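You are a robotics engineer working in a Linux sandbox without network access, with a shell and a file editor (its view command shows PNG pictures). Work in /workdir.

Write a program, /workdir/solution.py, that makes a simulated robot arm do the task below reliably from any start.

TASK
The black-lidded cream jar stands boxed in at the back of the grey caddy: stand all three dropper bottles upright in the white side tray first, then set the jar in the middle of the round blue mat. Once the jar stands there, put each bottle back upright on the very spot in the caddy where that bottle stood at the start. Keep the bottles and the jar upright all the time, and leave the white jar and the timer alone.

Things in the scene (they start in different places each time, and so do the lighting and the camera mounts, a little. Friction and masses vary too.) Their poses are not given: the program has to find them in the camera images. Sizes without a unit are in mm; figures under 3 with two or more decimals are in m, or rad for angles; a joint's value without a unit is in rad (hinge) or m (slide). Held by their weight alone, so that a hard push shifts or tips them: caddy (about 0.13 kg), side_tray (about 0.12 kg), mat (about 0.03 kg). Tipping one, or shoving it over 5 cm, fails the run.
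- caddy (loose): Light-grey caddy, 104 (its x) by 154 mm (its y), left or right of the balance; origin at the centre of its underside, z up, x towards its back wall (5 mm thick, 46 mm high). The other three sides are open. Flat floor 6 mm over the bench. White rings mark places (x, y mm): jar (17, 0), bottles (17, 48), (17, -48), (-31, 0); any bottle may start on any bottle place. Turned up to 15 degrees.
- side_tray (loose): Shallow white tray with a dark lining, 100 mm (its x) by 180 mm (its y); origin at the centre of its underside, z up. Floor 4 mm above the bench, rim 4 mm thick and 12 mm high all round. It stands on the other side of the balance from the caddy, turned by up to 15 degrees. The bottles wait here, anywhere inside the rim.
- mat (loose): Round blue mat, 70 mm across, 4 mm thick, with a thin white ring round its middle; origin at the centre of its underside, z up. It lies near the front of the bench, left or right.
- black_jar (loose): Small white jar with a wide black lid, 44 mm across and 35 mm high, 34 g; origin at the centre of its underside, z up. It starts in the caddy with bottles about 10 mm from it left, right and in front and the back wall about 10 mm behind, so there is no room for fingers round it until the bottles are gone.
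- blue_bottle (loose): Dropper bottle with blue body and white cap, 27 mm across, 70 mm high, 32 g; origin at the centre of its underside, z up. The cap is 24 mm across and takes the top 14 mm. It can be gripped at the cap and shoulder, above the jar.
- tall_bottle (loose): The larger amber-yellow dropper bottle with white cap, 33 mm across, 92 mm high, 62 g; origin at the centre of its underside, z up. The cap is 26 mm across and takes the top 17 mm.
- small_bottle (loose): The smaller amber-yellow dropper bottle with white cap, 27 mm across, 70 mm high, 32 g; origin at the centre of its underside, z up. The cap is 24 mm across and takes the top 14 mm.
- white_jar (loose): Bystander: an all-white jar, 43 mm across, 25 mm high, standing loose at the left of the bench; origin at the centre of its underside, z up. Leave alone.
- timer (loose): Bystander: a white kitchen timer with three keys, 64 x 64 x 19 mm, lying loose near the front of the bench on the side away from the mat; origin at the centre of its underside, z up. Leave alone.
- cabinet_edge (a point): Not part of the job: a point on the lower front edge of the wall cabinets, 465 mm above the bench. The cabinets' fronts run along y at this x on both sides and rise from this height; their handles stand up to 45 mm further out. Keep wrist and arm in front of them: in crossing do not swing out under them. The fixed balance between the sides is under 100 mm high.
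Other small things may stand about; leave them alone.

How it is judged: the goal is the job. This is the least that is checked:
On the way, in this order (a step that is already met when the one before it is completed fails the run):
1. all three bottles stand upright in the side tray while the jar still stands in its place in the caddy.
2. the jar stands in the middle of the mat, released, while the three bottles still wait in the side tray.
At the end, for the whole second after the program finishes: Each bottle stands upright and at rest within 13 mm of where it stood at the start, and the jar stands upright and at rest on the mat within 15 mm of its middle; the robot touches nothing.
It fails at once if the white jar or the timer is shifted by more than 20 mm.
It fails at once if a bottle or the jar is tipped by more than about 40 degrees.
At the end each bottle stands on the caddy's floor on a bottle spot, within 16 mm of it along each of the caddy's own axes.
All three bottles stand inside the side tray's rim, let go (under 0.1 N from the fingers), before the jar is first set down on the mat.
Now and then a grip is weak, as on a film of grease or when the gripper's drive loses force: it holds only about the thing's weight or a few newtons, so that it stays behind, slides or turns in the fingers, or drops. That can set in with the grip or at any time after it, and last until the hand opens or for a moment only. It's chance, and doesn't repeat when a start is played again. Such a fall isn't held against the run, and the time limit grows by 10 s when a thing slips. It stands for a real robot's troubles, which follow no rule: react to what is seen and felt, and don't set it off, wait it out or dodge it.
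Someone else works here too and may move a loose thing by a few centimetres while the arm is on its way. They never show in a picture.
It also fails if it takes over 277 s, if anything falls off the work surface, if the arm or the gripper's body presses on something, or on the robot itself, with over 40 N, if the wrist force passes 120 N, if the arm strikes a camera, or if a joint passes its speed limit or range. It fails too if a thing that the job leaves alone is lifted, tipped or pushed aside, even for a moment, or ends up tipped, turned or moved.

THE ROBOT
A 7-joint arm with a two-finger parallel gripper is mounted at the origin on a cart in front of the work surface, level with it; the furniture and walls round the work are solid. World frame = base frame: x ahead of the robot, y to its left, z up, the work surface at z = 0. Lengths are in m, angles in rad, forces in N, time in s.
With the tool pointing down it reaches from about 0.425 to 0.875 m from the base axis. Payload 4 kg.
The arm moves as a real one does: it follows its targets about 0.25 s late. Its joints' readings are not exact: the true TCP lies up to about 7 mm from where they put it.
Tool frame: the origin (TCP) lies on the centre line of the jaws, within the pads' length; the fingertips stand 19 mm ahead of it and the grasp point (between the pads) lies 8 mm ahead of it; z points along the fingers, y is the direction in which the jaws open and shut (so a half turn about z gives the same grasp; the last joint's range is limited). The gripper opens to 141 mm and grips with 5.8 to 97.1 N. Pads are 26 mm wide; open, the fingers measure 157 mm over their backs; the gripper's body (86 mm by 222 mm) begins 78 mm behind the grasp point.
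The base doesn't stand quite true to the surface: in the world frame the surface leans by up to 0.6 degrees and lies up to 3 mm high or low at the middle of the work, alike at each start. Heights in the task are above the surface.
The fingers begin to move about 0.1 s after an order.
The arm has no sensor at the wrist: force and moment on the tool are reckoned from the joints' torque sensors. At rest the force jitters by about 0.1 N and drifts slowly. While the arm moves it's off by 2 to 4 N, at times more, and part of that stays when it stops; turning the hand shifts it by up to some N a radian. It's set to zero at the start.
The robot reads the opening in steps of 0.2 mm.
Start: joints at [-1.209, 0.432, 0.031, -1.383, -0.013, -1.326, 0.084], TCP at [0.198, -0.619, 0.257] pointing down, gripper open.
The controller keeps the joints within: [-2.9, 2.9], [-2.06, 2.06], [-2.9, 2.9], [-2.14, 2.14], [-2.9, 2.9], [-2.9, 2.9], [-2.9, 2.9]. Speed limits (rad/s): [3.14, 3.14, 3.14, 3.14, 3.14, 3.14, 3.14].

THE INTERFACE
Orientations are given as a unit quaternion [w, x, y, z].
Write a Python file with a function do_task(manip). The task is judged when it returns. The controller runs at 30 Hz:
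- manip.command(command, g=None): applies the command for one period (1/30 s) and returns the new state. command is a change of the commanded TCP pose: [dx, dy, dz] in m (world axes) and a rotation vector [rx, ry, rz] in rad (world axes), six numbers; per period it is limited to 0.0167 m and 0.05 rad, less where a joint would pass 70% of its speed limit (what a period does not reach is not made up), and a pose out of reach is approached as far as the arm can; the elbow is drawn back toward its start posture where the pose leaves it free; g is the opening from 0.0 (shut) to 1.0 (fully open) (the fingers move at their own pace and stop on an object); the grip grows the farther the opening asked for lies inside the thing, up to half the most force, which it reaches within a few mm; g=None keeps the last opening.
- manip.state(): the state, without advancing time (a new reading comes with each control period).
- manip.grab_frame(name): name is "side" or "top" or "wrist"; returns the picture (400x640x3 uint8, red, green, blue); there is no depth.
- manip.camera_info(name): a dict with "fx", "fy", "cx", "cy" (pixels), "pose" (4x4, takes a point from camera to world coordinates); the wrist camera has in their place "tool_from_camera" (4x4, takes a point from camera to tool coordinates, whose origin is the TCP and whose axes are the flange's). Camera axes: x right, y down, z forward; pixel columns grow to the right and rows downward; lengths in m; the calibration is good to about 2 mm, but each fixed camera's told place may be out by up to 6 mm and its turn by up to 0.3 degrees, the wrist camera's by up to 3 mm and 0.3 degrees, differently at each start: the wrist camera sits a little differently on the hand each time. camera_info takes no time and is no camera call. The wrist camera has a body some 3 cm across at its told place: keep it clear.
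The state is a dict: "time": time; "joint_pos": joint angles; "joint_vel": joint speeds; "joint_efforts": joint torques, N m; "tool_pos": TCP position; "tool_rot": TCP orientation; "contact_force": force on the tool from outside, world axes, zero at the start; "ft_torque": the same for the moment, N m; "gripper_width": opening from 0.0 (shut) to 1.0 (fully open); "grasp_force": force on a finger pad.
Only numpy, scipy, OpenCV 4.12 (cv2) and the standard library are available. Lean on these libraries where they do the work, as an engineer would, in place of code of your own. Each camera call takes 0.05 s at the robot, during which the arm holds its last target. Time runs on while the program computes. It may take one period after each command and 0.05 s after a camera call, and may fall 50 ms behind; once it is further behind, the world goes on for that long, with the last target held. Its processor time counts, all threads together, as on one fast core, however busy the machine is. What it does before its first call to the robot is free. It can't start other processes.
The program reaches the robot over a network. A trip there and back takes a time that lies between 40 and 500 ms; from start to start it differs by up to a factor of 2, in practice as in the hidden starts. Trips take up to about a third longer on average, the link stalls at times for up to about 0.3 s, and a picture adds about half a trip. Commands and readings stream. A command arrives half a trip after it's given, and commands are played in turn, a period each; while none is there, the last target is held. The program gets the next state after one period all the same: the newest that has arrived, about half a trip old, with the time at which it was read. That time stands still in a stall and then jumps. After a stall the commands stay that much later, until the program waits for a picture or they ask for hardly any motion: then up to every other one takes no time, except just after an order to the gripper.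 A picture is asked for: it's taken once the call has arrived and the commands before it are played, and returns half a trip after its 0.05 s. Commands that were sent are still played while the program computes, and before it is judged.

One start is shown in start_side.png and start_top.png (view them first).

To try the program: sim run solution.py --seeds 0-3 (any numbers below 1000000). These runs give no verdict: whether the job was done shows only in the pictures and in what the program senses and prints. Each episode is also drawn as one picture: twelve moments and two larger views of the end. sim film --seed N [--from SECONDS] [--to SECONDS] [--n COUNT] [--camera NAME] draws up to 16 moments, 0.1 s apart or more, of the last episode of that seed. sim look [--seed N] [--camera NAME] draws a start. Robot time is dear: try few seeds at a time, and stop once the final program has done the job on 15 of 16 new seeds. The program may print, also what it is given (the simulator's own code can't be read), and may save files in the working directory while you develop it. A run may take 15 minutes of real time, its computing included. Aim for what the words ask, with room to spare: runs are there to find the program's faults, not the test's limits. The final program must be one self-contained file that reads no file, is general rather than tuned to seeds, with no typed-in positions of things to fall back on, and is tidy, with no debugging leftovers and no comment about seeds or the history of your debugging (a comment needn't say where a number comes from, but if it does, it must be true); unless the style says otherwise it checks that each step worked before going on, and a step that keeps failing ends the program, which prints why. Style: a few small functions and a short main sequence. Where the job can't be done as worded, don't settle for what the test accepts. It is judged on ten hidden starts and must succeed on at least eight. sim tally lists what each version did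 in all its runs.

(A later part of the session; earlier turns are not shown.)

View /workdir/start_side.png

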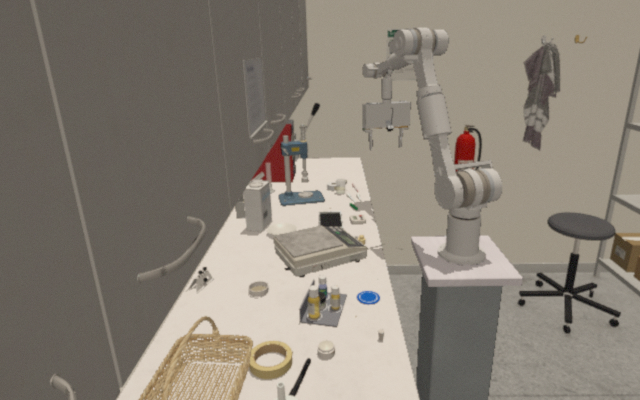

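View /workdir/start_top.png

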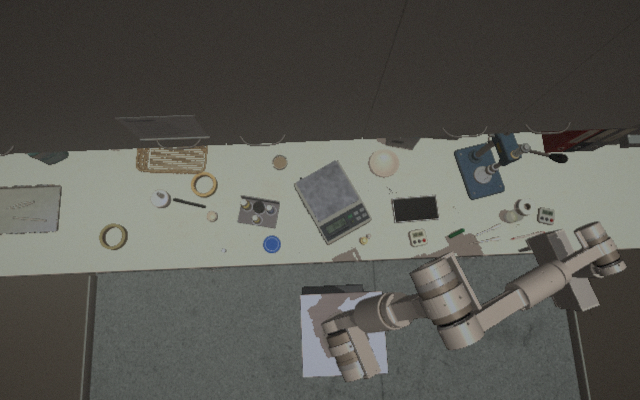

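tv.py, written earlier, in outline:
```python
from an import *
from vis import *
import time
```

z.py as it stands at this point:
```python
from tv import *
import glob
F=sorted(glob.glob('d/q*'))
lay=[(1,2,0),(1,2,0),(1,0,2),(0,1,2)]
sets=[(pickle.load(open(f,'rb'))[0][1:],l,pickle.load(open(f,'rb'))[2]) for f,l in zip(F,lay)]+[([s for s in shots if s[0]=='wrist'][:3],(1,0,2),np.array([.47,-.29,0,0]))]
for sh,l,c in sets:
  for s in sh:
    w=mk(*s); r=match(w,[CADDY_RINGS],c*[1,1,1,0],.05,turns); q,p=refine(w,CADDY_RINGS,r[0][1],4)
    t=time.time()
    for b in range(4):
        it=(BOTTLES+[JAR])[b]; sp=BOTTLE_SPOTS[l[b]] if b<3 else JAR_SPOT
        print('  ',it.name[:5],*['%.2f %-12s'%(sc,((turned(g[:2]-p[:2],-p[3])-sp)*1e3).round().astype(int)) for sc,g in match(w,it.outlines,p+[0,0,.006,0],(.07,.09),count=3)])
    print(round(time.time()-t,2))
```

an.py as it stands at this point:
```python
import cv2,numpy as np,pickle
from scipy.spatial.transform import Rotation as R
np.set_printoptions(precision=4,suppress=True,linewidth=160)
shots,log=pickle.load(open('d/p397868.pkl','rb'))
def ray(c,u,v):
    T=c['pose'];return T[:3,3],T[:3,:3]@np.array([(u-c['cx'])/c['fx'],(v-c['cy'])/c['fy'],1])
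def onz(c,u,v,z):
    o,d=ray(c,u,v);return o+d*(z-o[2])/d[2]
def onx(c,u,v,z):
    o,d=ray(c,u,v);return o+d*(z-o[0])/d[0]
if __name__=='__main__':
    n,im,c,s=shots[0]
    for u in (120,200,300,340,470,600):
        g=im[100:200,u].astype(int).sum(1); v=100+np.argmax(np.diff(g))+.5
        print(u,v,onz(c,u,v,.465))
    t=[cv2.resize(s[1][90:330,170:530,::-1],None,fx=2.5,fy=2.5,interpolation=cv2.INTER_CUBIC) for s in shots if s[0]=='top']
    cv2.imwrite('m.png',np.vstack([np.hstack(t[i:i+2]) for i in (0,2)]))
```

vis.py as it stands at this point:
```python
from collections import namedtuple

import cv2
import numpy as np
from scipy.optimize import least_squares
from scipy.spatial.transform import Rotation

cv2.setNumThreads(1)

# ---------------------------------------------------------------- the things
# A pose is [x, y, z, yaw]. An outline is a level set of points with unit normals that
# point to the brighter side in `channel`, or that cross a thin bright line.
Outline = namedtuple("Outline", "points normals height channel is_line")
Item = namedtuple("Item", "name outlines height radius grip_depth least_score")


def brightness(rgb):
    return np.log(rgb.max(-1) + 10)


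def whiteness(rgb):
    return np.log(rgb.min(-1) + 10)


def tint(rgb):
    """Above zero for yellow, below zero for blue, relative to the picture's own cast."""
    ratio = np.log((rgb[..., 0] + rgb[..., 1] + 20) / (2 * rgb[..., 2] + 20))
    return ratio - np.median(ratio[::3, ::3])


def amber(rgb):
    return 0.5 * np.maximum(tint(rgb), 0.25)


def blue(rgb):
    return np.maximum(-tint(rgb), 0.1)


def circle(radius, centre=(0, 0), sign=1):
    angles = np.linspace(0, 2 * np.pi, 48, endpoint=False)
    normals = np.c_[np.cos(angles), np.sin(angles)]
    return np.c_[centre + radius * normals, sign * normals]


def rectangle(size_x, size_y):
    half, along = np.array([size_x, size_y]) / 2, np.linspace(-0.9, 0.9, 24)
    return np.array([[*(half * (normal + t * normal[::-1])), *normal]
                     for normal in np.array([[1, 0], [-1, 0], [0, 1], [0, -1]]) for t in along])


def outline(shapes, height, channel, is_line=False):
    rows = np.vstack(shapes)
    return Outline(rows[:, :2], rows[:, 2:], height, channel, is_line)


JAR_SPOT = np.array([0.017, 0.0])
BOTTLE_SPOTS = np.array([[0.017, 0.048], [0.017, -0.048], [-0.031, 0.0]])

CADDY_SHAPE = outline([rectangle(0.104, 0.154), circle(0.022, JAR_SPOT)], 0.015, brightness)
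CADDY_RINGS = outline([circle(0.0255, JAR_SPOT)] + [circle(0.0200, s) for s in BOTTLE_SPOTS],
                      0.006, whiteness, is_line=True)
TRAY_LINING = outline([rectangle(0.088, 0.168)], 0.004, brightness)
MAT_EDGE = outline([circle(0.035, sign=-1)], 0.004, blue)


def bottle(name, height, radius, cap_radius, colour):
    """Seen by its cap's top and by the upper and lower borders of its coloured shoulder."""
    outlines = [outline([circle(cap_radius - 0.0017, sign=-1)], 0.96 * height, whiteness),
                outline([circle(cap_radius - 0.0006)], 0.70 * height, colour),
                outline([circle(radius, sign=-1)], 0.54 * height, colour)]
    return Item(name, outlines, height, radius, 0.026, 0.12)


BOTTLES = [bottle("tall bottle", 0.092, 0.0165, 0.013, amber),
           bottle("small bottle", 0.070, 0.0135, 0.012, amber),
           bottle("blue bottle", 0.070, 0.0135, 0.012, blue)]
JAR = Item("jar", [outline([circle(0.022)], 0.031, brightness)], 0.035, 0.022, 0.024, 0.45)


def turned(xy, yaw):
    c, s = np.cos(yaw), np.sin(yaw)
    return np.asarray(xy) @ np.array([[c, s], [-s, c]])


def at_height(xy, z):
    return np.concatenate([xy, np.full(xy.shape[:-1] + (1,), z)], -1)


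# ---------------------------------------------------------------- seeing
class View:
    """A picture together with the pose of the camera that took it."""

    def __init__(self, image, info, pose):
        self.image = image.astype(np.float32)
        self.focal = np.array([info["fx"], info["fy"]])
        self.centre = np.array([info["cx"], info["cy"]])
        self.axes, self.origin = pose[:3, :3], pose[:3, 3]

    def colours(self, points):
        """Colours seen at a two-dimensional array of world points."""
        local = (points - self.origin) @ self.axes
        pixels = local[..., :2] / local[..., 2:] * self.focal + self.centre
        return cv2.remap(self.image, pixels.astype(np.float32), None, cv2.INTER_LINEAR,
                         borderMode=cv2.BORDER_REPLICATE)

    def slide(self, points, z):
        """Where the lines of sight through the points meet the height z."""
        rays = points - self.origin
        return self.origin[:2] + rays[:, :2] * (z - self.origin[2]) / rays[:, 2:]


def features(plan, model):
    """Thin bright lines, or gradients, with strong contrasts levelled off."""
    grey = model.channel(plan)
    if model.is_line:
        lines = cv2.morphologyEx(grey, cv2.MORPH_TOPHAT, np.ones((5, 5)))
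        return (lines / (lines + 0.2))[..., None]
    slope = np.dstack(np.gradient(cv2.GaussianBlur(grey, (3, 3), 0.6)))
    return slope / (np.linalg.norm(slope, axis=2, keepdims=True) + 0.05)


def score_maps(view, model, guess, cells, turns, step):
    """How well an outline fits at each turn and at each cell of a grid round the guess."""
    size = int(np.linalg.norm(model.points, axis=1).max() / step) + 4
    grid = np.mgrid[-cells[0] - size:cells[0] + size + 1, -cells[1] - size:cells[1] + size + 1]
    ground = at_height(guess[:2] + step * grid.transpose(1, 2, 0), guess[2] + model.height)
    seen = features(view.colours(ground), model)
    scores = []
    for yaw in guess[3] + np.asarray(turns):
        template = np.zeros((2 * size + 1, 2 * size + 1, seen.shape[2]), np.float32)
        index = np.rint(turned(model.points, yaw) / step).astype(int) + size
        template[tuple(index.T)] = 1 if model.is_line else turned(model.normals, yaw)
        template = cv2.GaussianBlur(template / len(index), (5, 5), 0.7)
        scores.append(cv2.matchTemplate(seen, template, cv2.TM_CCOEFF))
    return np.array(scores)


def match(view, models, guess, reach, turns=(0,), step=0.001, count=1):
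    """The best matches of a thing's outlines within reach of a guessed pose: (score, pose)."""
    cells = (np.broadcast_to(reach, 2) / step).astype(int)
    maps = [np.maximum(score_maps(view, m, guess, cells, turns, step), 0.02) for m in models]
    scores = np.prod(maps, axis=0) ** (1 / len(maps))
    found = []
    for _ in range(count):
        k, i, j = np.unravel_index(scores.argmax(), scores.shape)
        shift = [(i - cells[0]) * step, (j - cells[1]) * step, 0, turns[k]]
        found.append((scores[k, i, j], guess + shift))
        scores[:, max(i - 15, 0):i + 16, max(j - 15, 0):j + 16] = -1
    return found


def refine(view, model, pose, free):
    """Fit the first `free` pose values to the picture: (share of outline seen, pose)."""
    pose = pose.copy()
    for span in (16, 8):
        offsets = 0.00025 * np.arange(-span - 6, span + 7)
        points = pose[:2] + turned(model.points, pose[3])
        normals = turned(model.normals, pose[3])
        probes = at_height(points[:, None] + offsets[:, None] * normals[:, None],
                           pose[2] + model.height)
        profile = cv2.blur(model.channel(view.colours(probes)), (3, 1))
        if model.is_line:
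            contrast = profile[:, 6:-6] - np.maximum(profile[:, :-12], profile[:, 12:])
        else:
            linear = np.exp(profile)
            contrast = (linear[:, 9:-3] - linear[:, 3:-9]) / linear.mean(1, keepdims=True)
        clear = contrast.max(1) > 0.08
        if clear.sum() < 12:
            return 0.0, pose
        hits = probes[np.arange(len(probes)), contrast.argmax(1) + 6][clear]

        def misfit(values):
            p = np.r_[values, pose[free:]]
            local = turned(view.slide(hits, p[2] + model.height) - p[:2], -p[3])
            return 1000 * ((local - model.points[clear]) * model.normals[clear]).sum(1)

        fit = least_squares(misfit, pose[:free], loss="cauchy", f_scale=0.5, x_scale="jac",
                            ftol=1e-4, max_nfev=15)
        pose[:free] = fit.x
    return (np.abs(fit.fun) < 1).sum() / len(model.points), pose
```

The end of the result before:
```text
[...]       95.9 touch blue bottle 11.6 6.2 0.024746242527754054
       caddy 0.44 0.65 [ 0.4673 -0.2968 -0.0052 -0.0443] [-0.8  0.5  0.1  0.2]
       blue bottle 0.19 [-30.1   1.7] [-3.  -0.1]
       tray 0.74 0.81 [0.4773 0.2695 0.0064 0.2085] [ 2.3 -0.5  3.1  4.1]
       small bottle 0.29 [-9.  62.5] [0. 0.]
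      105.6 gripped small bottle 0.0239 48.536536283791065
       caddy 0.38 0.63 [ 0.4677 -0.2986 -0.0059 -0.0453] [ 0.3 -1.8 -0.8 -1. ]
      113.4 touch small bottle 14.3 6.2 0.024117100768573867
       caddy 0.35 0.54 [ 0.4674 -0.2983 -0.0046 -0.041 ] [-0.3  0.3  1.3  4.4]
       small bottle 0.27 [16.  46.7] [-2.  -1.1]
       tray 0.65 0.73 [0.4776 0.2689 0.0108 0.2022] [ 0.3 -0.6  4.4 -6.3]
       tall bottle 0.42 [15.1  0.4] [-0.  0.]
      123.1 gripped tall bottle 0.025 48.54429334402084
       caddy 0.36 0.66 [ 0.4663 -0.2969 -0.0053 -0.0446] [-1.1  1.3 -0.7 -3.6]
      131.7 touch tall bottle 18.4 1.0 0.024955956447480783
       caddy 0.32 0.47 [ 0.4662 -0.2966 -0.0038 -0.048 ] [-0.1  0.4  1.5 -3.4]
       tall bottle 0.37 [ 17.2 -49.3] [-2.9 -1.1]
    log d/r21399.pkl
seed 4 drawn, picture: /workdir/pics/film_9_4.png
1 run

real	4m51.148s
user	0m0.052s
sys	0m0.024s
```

```bash
cd /workdir; cat > pl.py <<'E'
import sys,pickle,numpy as np,cv2
def plot(f,t0=0,t1=999,out='m.png'):
    shots,log=pickle.load(open(f,'rb'))
    L=[l for l in log if t0<=l[2]['time']<=t1]
    t=np.array([l[2]['time'] for l in L])
    S=[('z mm',[[1e3*l[0][2] for l in L],[1e3*l[2]['tool_pos'][2] for l in L]],0,220),('Fz',[[np.clip(l[2]['contact_force'][2],-6,14) for l in L]],-6,14),('width',[[141*l[2]['gripper_width'] for l in L],[141*l[1] for l in L]],0,80),('grip',[[l[2]['grasp_force'] for l in L]],0,60)]
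    W,H=1900,260;im=np.full((H*len(S),W,3),255,np.uint8)
    X=(t-t[0])/(t[-1]-t[0])*W
    for k,(n,ys,a,b) in enumerate(S):
        for g in np.linspace(a,b,5):
            y=int(k*H+H-10-(g-a)/(b-a)*(H-20));cv2.line(im,(0,y),(W,y),(220,220,220));cv2.putText(im,'%s %g'%(n,g),(0,y),0,.4,(0,0,0))
        for y,c in zip(ys,[(255,0,0),(0,0,255)]):
            cv2.polylines(im,[np.c_[X,k*H+H-10-(np.array(y)-a)/(b-a)*(H-20)].astype(np.int32)],False,c)
    for g in np.arange(np.ceil(t[0]),t[-1],max(1,int((t[-1]-t[0])/25))):
        x=int((g-t[0])/(t[-1]-t[0])*W);cv2.line(im,(x,0),(x,H*4),(235,235,235));cv2.putText(im,'%d'%g,(x,12),0,.4,(0,0,0))
    cv2.imwrite(out,im)
if __name__=='__main__': plot(sys.argv[1],*map(float,sys.argv[2:4]))
E
python3 pl.py d/r21399.pkl 55 137
cat > z.py <<'E'
from tv import *
sh,log=pickle.load(open('d/r21399.pkl','rb'))
w=[s[1][40:300,160:500,::-1] for s in sh[1:]]
w=[cv2.resize(w[i],None,fx=1.85,fy=1.85,interpolation=cv2.INTER_CUBIC) for i in (2,3,5,8,9,11,12,14,20)]
cv2.imwrite('m2.png',np.vstack([np.hstack(w[i:i+3]) for i in (0,3,6)]))
for p,g,s in log:
    if 130<s['time']<132.6: print(round(s['time'],2),round(p[2]*1e3,1),round(s['tool_pos'][2]*1e3,1),s['contact_force'].round(1),round(s['gripper_width']*141,1))
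E
python3 z.py
```

View /workdir/m.png

View /workdir/m2.png

```text
130.01 91.3 125.1 [ 5.3 -0.2  1.2] 25.0
130.04 91.3 120.9 [ 5.  -1.   0.3] 25.0
130.07 91.3 116.9 [ 4.2 -0.2  0.6] 25.0
130.12 91.3 111.6 [ 4.7 -1.6  1.4] 25.0
130.16 91.3 108.5 [ 4.3 -1.5  1.4] 25.0
130.19 91.3 105.8 [ 4.4 -1.6  0.8] 25.0
130.22 91.3 104.4 [ 4.6 -2.3 27.2] 25.0
130.22 91.3 104.4 [ 4.4 -2.3 10.9] 25.0
130.26 91.3 104.3 [ 3.1  0.8 26.4] 25.0
130.29 91.3 104.2 [ 2.4  2.8 34.1] 25.0
130.34 91.3 104.2 [ 0.6  4.1 39.7] 25.0
130.38 91.3 104.1 [ 0.3  4.4 41.9] 25.0
130.41 91.3 104.1 [-0.2  4.2 42.1] 25.0
130.45 91.3 104.1 [-1.4  5.3 47.9] 25.0
130.48 91.3 104.1 [-0.2  5.9 49.1] 25.0
130.52 91.3 104.1 [-0.8  6.7 50.8] 25.0
130.55 91.3 104.1 [-0.8  7.1 51.6] 25.0
130.58 91.3 104.1 [-1.   7.7 52.9] 25.0
130.62 91.3 104.1 [-1.4  7.8 53. ] 25.0
130.64 91.3 104.1 [-1.6  7.8 52.7] 25.0
130.68 91.3 104.1 [-1.9  7.6 53.4] 25.0
130.71 91.1 104.1 [-2.   7.8 53. ] 25.0
130.74 90.9 104.1 [-2.1  7.8 53. ] 25.0
130.75 90.7 104.1 [-1.9  7.7 53.2] 25.0
130.78 90.5 104.1 [-2.3  7.8 53.7] 25.0
130.82 90.3 104.1 [-2.6  7.8 53.9] 25.0
130.85 90.1 104.2 [-2.9  7.8 53.8] 25.0
130.92 89.9 104.2 [-3.   7.9 53.6] 25.0
130.95 89.7 104.2 [-2.8  8.  54. ] 25.0
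130.97 89.5 104.2 [-2.7  8.2 54.3] 25.0
131.0 89.3 104.2 [-2.9  8.5 54.6] 25.0
131.03 89.1 104.1 [-2.6  7.6 53.5] 25.0
131.07 88.9 104.1 [-2.5  7.3 52.6] 25.0
131.12 88.7 104.1 [-2.8  7.3 52.8] 25.0
131.15 88.5 104.1 [-2.6  7.2 53.1] 25.0
131.18 88.3 104.1 [-2.7  7.2 53. ] 25.0
131.19 88.1 104.1 [-2.8  7.1 52.9] 25.0
131.22 87.9 104.1 [-2.8  7.2 53.1] 25.0
131.26 87.7 104.1 [-2.7  7.2 53. ] 25.0
131.29 87.5 104.1 [-2.6  7.2 53. ] 25.0
131.32 87.3 104.1 [-2.8  7.2 53. ] 25.0
131.36 87.1 104.1 [-2.8  7.  53. ] 25.0
131.39 86.9 104.1 [-2.7  7.1 53.2] 25.0
131.46 86.7 104.1 [-2.8  7.2 53.3] 25.0
131.49 86.5 104.1 [-2.9  7.5 54.2] 25.0
131.53 86.3 104.1 [-3.1  7.5 54.9] 25.0
131.56 86.1 104.1 [-3.1  7.7 55.6] 25.0
131.59 85.9 104.1 [-3.2  7.7 56.5] 25.0
131.62 85.7 104.1 [-3.1  8.  57.1] 25.0
131.66 85.5 104.1 [-3.1  8.  57.7] 25.0
131.69 85.3 104.1 [-3.1  8.1 58.7] 25.0
131.72 102.7 104.1 [-3.3  8.1 59.2] 25.0
131.72 102.7 104.1 [-3.3  8.1 59.2] 25.0
131.75 102.7 104.1 [-3.6  8.  59.7] 25.0
131.78 102.7 104.1 [-4.1  9.1 56.9] 25.0
131.82 102.7 104.0 [-2.5  7.6 58.8] 25.0
131.87 102.7 103.9 [-2.9  8.9 59.8] 25.0
131.9 102.7 103.9 [-2.6  9.3 60.7] 25.0
131.93 102.7 103.9 [-2.3  9.4 60.7] 25.0
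131.97 102.7 103.9 [-2.1  9.2 60.6] 25.0
132.01 102.7 104.0 [-2.3  9.3 60.3] 25.0
132.04 102.7 104.0 [-2.1  9.1 60.5] 25.0
132.09 102.7 104.0 [-2.1  9.1 60.5] 25.0
132.12 102.7 104.0 [-2.   9.  60.6] 25.0
132.16 102.7 104.0 [-2.4  9.1 60.4] 25.0
132.17 102.7 104.0 [-2.4  9.2 60.5] 25.0
132.2 102.7 104.0 [-2.4  9.1 60.6] 25.0
132.23 102.7 104.0 [-2.3  8.9 60.7] 25.0
132.28 102.7 104.0 [-2.3  9.2 60.7] 25.0
132.32 102.7 104.0 [-2.5  9.4 60.8] 25.0
132.35 102.7 104.0 [-2.4  9.2 60.1] 25.0
132.39 102.7 104.0 [-2.4  9.3 59.5] 25.0
132.43 102.7 103.9 [-1.7  7.7 41.7] 25.4
132.46 102.7 100.4 [ 4.8 -7.1 33.8] 27.5
132.49 102.7 99.6 [ 3.2 -3.4  3.8] 30.8
132.53 102.7 98.7 [5.4 1.  4.3] 34.8
132.56 102.7 98.4 [ 5.5 -0.5  0.3] 39.4
132.59 102.7 98.8 [ 4.8 -1.5  3.1] 43.8
```

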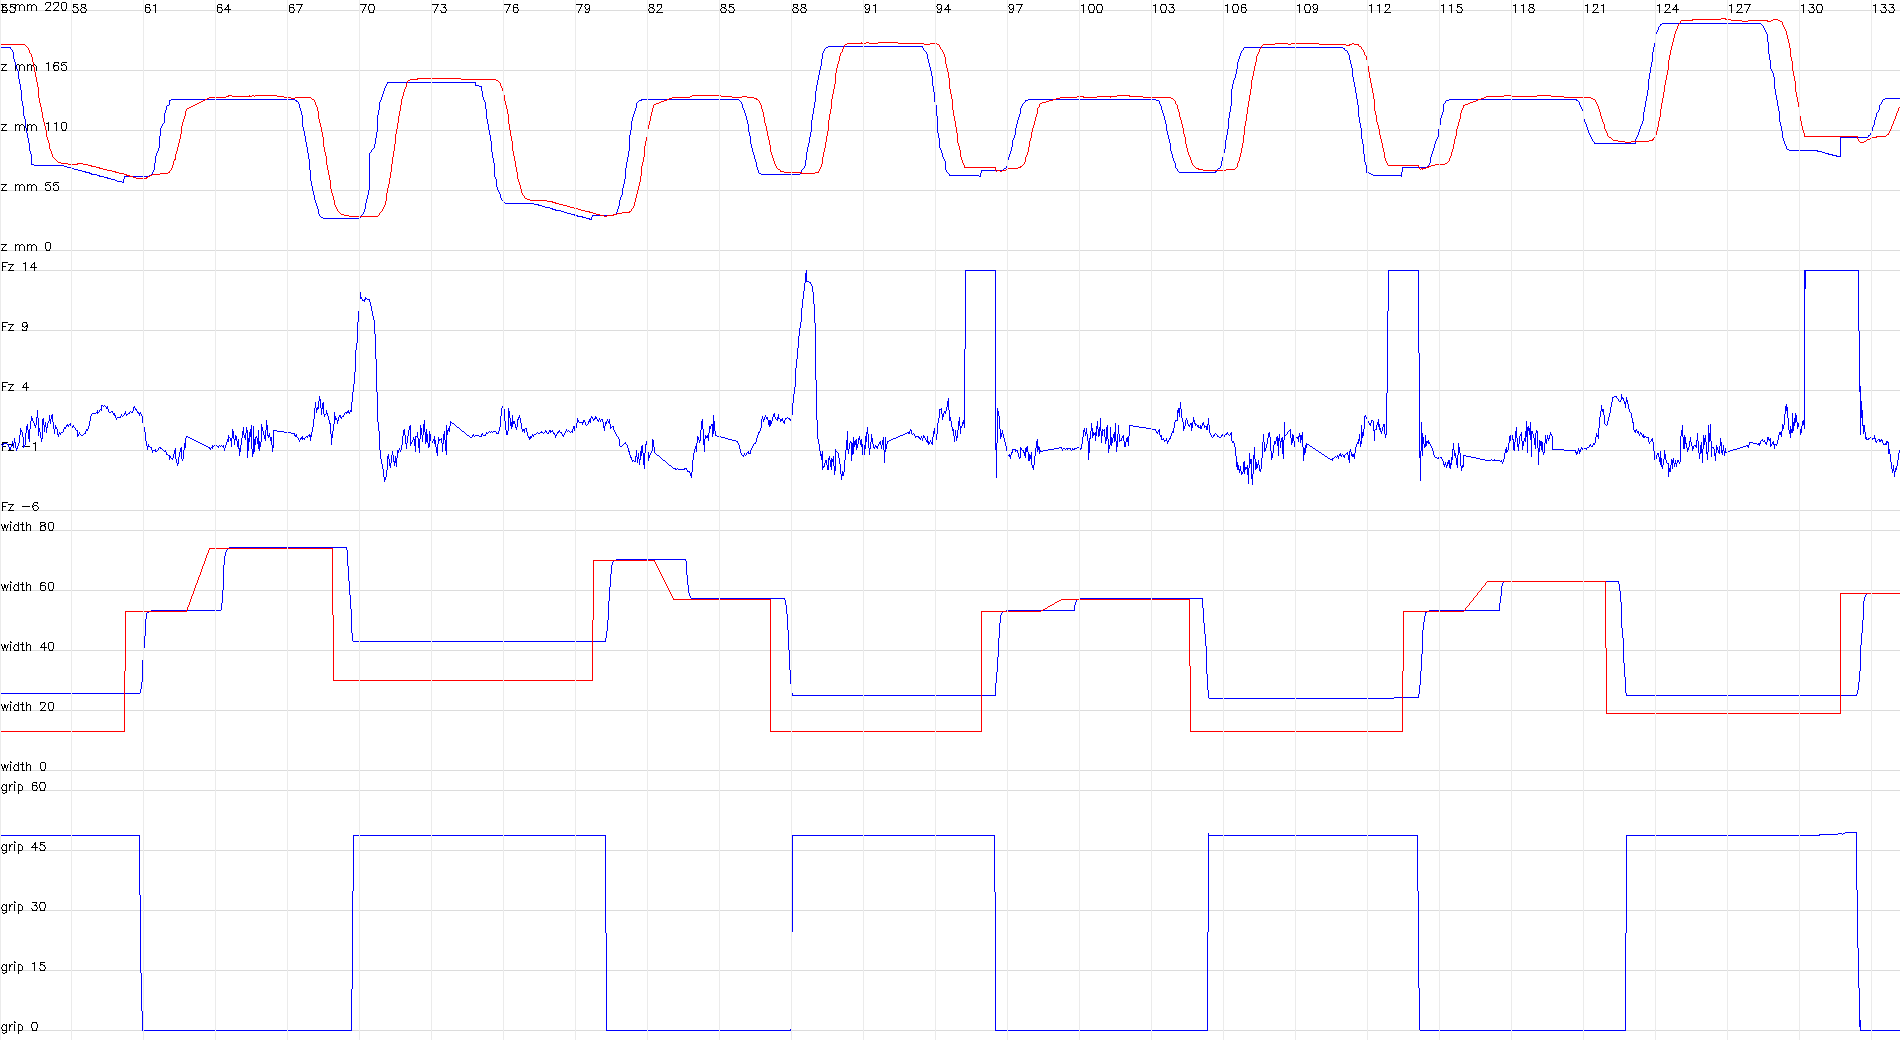

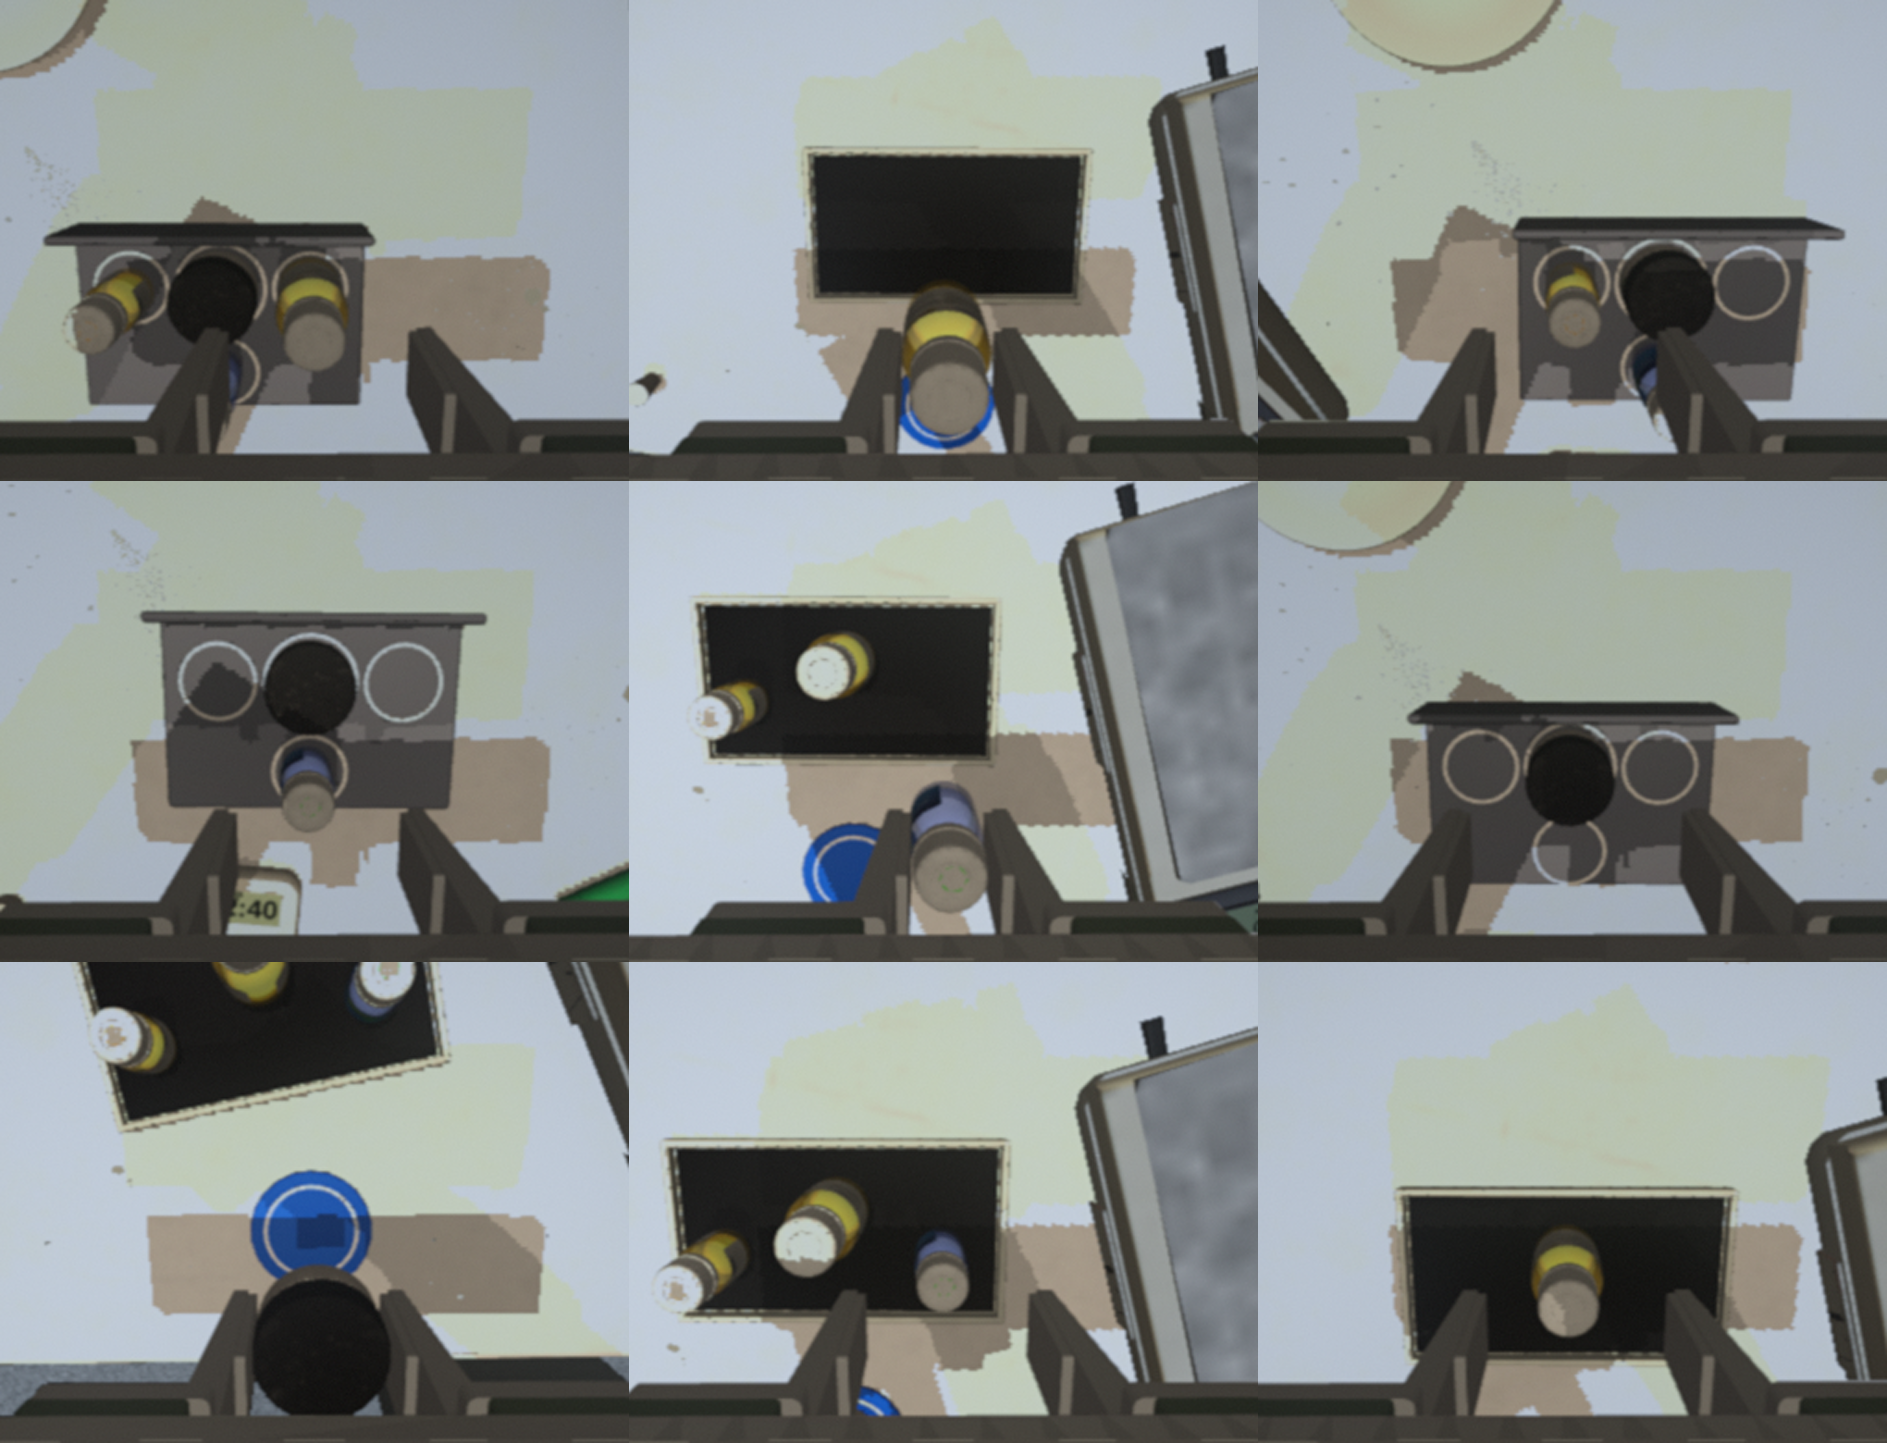

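```bash
cd /workdir; cat > z.py <<'E'
from tv import *
import vis
sh,log=pickle.load(open('d/r21399.pkl','rb'))
W=[mk(*s) for s in sh[1:]]
p=np.array([.4757,.2695,-.008,.207])
for i,w in enumerate(W):
    if w.origin[1]<0 or w.origin[0]<.47: continue
    out=[]
    for n in np.array([[1,0],[-1,0],[0,1],[0,-1]]):
        half=np.array([.046,.086]); t=np.linspace(-.7,.7,40)
        P=half*(n+t[:,None]*n[::-1]); off=np.arange(-24,25)*.00025
        pr=at_height(p[:2]+turned(P[:,None]+off[:,None]*n,p[3]),p[2]+.004)
        g=np.median(brightness(w.colours(pr)),0); d=g[4:]-g[:-4]
        out.append(off[2+d.argmax()]*1e3)
        if i in (2,9,20): print(np.exp(g[::2]).astype(int))
    print(i,out,92+out[0]+out[1],172+out[2]+out[3])
for w in W[12:14]:
    for r in (.025,.026,.027,.028):
        m=outline([circle(r)],.004,whiteness,True); print(r,refine(w,m,np.array([.350,.245,-.007,0]),3))
    print(refine(w,MAT_EDGE,np.array([.350,.245,-.007,0]),3))
E
python3 z.py
```

```text
3 [np.float64(-4.25), np.float64(1.0), np.float64(1.25), np.float64(-0.75)] 88.75 172.5
4 [np.float64(-4.25), np.float64(2.0), np.float64(-1.75), np.float64(-0.5)] 89.75 169.75
6 [np.float64(-3.75), np.float64(0.5), np.float64(-2.2500000000000004), np.float64(0.25)] 88.75 170.0
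7 [np.float64(-3.0), np.float64(0.75), np.float64(-2.2500000000000004), np.float64(0.25)] 89.75 170.0
[ 50  59  75  93 113 128 144 166 187 197 206 204 201 196 192 197 206 212 215 216 216 216 216 216 216]
[ 34  35  35  35  35  35  35  35  35  35  35  35  35  34  35  42  52  64  80  94  96  96 101 109 120]
[ 40  39  40  40  40  39  39  41  47  59  74  89 101 106 103 100  95 102 120 142 166 185 202 210 213]
[ 43  43  43  43  42  43  46  55  66  84 102 116 128 143 159 176 190 199 201 198 194 193 196 201 208]
9 [np.float64(-5.25), np.float64(2.5), np.float64(-1.25), np.float64(-1.75)] 89.25 169.0
10 [np.float64(-5.25), np.float64(2.75), np.float64(-0.75), np.float64(-1.5)] 89.5 169.75
14 [np.float64(-4.25), np.float64(1.75), np.float64(-1.5), np.float64(-1.25)] 89.5 169.25
17 [np.float64(-2.75), np.float64(0.5), np.float64(-2.0), np.float64(0.25)] 89.75 170.25
[ 42  43  47  63  82 115 146 169 190 195 197 182 167 140 118 130 145 171 196 201 205 205 204 204 204]
[32 32 32 32 32 32 32 32 32 32 32 32 31 31 39 47 60 70 79 79 79 77 74 77 83]
[ 37  37  37  37  37  39  44  51  63  76  83  86  85  87  95 108 124 138 146 151 151 151 152 155 159]
[ 37  36  37  37  37  37  37  36  36  36  37  43  54  67  77  87  87  84  80  85  97 115 130 143 149]
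20 [np.float64(-3.75), np.float64(1.5), np.float64(-2.2500000000000004), np.float64(0.0)] 89.75 169.75
0.025 (np.float64(0.8541666666666666), array([0.3527, 0.2442, 0.0071, 0.    ]))
0.026 (np.float64(0.8541666666666666), array([ 0.3496,  0.2438, -0.0058,  0.    ]))
0.027 (np.float64(0.8541666666666666), array([ 0.3466,  0.2435, -0.0188,  0.    ]))
0.028 (np.float64(0.4583333333333333), array([ 0.3447,  0.2437, -0.0271,  0.    ]))
(np.float64(0.7916666666666666), array([ 0.347 ,  0.2436, -0.0195,  0.    ]))
0.025 (np.float64(0.6666666666666666), array([0.3537, 0.2443, 0.0098, 0.    ]))
0.026 (np.float64(0.6666666666666666), array([ 0.3506,  0.2439, -0.0025,  0.    ]))
0.027 (np.float64(0.6666666666666666), array([ 0.3475,  0.2436, -0.0146,  0.    ]))
0.028 (np.float64(0.6666666666666666), array([ 0.3444,  0.2432, -0.0268,  0.    ]))
(np.float64(0.9375), array([ 0.3471,  0.2433, -0.0195,  0.    ]))
```

```bash
cd /workdir; cat > z.py <<'E'
from an import *
top=shots[0][2]; side=shots[1][2]
def ony(c,u,v,y):
    o,d=ray(c,u,v);return o+d*(y-o[1])/d[1]
print('j6 centre, top',ony(side,372/2+150,(882-660)/2,0.1),ony(side,372/2+150,(858-660)/2,0.05))
for z in(.54,.56,.58):print(z,onz(top,414.8,159.6,z),onz(top,228,186,z))
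print('handle',onx(top,256,154,.552),onx(top,463,140,.552))
E
python3 z.py
python3 - <<'E'
s=open('vis.py').read()
s=s.replace('''            linear = np.exp(profile)
            contrast = (linear[:, 9:-3] - linear[:, 3:-9]) / linear.mean(1, keepdims=True)
''','''            contrast = profile[:, 9:-3] - profile[:, 3:-9]
''').replace('rectangle(0.088, 0.168)','rectangle(0.0895, 0.1697)')
s=s.replace('''MAT_EDGE = outline([circle(0.035, sign=-1)], 0.004, blue)
''','''MAT_EDGE = outline([circle(0.034, sign=-1)], 0.004, blue)
MAT_RING = outline([circle(0.026)], 0.004, whiteness, is_line=True)
''')
open('vis.py','w').write(s)
E
cat > z.py <<'E'
from tv import *
sh,log=pickle.load(open('d/r21399.pkl','rb'))
W=[mk(*s) for s in sh[1:]]
for i,w in enumerate(W):
    if w.origin[1]<0 or w.origin[0]<.47: continue
    for z in (-0.018,-.008,.002):
        sc,p=match(w,[TRAY_LINING],np.array([.4757,.2695,z,.207]),.05,turns)[0]
        print(i,round(sc,2),*refine(w,TRAY_LINING,p,4))
E
python3 z.py
```

```text
j6 centre, top [0.4618 0.1    0.5374] [0.4638 0.05   0.5657]
0.54 [ 0.5165 -0.1931  0.54  ] [0.4803 0.3021 0.54  ]
0.56 [ 0.5105 -0.1874  0.56  ] [0.475 0.298 0.56 ]
0.58 [ 0.5045 -0.1817  0.58  ] [0.4697 0.2938 0.58  ]
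handle [0.552  0.2216 0.5703] [ 0.552  -0.3169  0.5679]
3 0.61 0.9583333333333334 [ 0.4732  0.2683 -0.0088  0.204 ]
3 0.78 0.9375 [ 0.4732  0.2682 -0.009   0.2041]
3 0.76 0.9375 [ 0.4732  0.2682 -0.009   0.2039]
4 0.47 0.90625 [ 0.4729  0.2683 -0.0075  0.2059]
4 0.75 0.9166666666666666 [ 0.4729  0.2683 -0.0076  0.205 ]
4 0.7 0.90625 [ 0.4729  0.2683 -0.0075  0.2051]
6 0.58 1.0 [ 0.474   0.2679 -0.0075  0.2039]
6 0.83 1.0 [ 0.474   0.2679 -0.0074  0.2038]
6 0.82 0.7291666666666666 [0.4761 0.2677 0.0019 0.2039]
7 0.46 0.9479166666666666 [ 0.4743  0.2683 -0.0065  0.2064]
7 0.76 0.9479166666666666 [ 0.4743  0.2684 -0.0065  0.2064]
7 0.75 0.7604166666666666 [0.4753 0.2679 0.0021 0.2087]
9 0.59 0.8854166666666666 [ 0.4719  0.2692 -0.0093  0.2043]
9 0.74 0.8645833333333334 [ 0.4719  0.2693 -0.0094  0.2044]
9 0.77 0.8958333333333334 [ 0.4719  0.2693 -0.0095  0.2046]
10 0.51 0.875 [ 0.4717  0.269  -0.008   0.2039]
10 0.72 0.8645833333333334 [ 0.4718  0.2691 -0.0079  0.2033]
10 0.68 0.6354166666666666 [ 0.4739  0.2706 -0.      0.2027]
14 0.51 0.84375 [ 0.4723  0.2689 -0.0091  0.205 ]
14 0.7 0.84375 [ 0.4723  0.269  -0.0091  0.2042]
14 0.67 0.6875 [ 0.4731  0.2702 -0.0011  0.207 ]
17 0.47 0.9479166666666666 [ 0.4744  0.2684 -0.0069  0.2052]
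17 0.75 0.9479166666666666 [ 0.4744  0.2683 -0.007   0.2048]
17 0.74 0.75 [0.4756 0.268  0.0018 0.2064]
20 0.48 0.8645833333333334 [ 0.4732  0.2677 -0.0078  0.2028]
20 0.71 0.8645833333333334 [ 0.4732  0.2677 -0.0078  0.2031]
20 0.67 0.8645833333333334 [ 0.4732  0.2677 -0.0079  0.203 ]
```

```bash
cd /workdir; cat > z.py <<'E'
from an import *
from scipy.optimize import least_squares
sh,log=pickle.load(open('d/r21399.pkl','rb'))
P=np.array([l[2]['tool_pos'] for l in log]);Q=np.array([l[2]['joint_pos'] for l in log])
r=np.hypot(P[:,0],P[:,1])
f=least_squares(lambda x:np.hypot(r,P[:,2]+x[0])-x[1]*np.cos(Q[:,3]/2)-x[2],[0,.9,0]);print(f.x,np.abs(f.fun).max(),Q[:,3].min(),r.min(),f.x[1]*np.cos(1.07)+f.x[2])
E
python3 z.py
```

```text
[ 0.0806  0.9847 -0.0243] 0.021826595948536483 -2.1317821863039703 0.40119376574623905 0.44852726864890613
```

```bash
cd /workdir; cat >> z.py <<'E'
for i in range(0,len(P),12):
    if Q[i,3]<-2.0: print(round(log[i][2]['time'],1),r[i].round(3),P[i],Q[i].round(2),(log[i][0]-P[i]).round(3))
E
python3 z.py
```

```text
[ 0.0806  0.9847 -0.0243] 0.021826595948536483 -2.1317821863039703 0.40119376574623905 0.44852726864890613
72.9 0.433 [ 0.429  -0.0587  0.1576] [-0.01  0.13 -0.01 -2.05  0.   -0.97  0.  ] [-0.077  0.284 -0.004]
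73.3 0.401 [0.3877 0.1032 0.1574] [ 0.36  0.06  0.02 -2.12 -0.   -0.96  0.39] [-0.041  0.144 -0.004]
73.7 0.414 [0.3519 0.218  0.1574] [ 0.58  0.08  0.1  -2.1  -0.01 -0.96  0.68] [-0.005  0.029 -0.003]
74.8 0.425 [0.3469 0.2454 0.1562] [ 0.67  0.1   0.07 -2.07 -0.01 -0.96  0.74] [ 0.002  0.001 -0.003]
75.3 0.426 [0.3472 0.2459 0.1563] [ 0.67  0.1   0.06 -2.07 -0.01 -0.96  0.74] [ 0.002  0.001 -0.038]
75.7 0.427 [0.3487 0.2459 0.1556] [ 0.68  0.11  0.05 -2.07 -0.01 -0.96  0.73] [ 0.001  0.001 -0.095]
76.1 0.429 [0.3509 0.2466 0.127 ] [ 0.72  0.16  0.   -2.09  0.   -0.89  0.72] [-0.001  0.    -0.084]
76.5 0.428 [0.351  0.2449 0.0701] [ 0.84  0.28 -0.14 -2.12  0.06 -0.75  0.66] [-0.001  0.002 -0.027]
77.0 0.428 [0.3505 0.2453 0.047 ] [ 0.91  0.33 -0.22 -2.13  0.11 -0.69  0.62] [-0.001  0.001 -0.004]
77.3 0.428 [0.3501 0.2458 0.0454] [ 0.91  0.34 -0.22 -2.13  0.11 -0.68  0.61] [-0.     0.001 -0.004]
77.7 0.428 [0.3501 0.2457 0.0452] [ 0.91  0.34 -0.22 -2.13  0.12 -0.68  0.61] [-0.     0.001 -0.006]
78.1 0.428 [0.3501 0.2458 0.0435] [ 0.92  0.34 -0.23 -2.13  0.12 -0.68  0.61] [-0.     0.001 -0.007]
78.5 0.428 [0.35   0.2457 0.0408] [ 0.92  0.35 -0.23 -2.13  0.13 -0.67  0.6 ] [-0.     0.001 -0.006]
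78.9 0.428 [0.3501 0.2457 0.0385] [ 0.93  0.36 -0.24 -2.13  0.13 -0.67  0.6 ] [-0.     0.001 -0.006]
79.3 0.428 [0.3501 0.2457 0.0361] [ 0.93  0.36 -0.25 -2.13  0.14 -0.66  0.59] [-0.     0.001 -0.006]
79.7 0.428 [0.3501 0.2457 0.0337] [ 0.94  0.37 -0.25 -2.13  0.15 -0.66  0.58] [-0.     0.001 -0.002]
80.1 0.428 [0.3501 0.2457 0.0317] [ 0.94  0.37 -0.26 -2.13  0.15 -0.65  0.58] [-0.     0.001  0.   ]
80.5 0.426 [0.3485 0.2443 0.0319] [ 0.95  0.37 -0.26 -2.13  0.16 -0.66  0.58] [0.001 0.003 0.   ]
81.0 0.427 [0.3497 0.2457 0.034 ] [ 0.95  0.37 -0.26 -2.13  0.16 -0.66  0.58] [-0.     0.001  0.02 ]
81.3 0.427 [0.3499 0.2456 0.0365] [ 0.95  0.37 -0.26 -2.13  0.15 -0.67  0.58] [-0.     0.001  0.075]
81.8 0.428 [0.3502 0.246  0.075 ] [ 0.97  0.3  -0.29 -2.1   0.12 -0.76  0.61] [-0.001  0.001  0.063]
82.2 0.428 [0.3503 0.246  0.1254] [ 0.99  0.22 -0.3  -2.05  0.08 -0.89  0.64] [-0.001  0.001  0.012]
83.3 0.428 [0.3501 0.2457 0.14  ] [ 1.    0.2  -0.31 -2.03  0.07 -0.92  0.65] [ 0.004 -0.    -0.002]
83.7 0.428 [0.3501 0.2457 0.14  ] [ 1.    0.2  -0.31 -2.03  0.07 -0.92  0.65] [ 0.053 -0.012 -0.002]
84.1 0.44 [0.3671 0.2432 0.1412] [ 0.97  0.22 -0.31 -2.    0.08 -0.93  0.58] [ 0.096 -0.024 -0.003]
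101.0 0.451 [ 0.4486 -0.0506  0.1404] [-0.01  0.18  0.01 -2.03  0.   -0.93 -0.07] [ 0.002  0.295 -0.003]
101.4 0.459 [0.4484 0.0968 0.1407] [ 0.22  0.18  0.11 -2.03 -0.02 -0.94  0.23] [ 0.004  0.225 -0.003]
```

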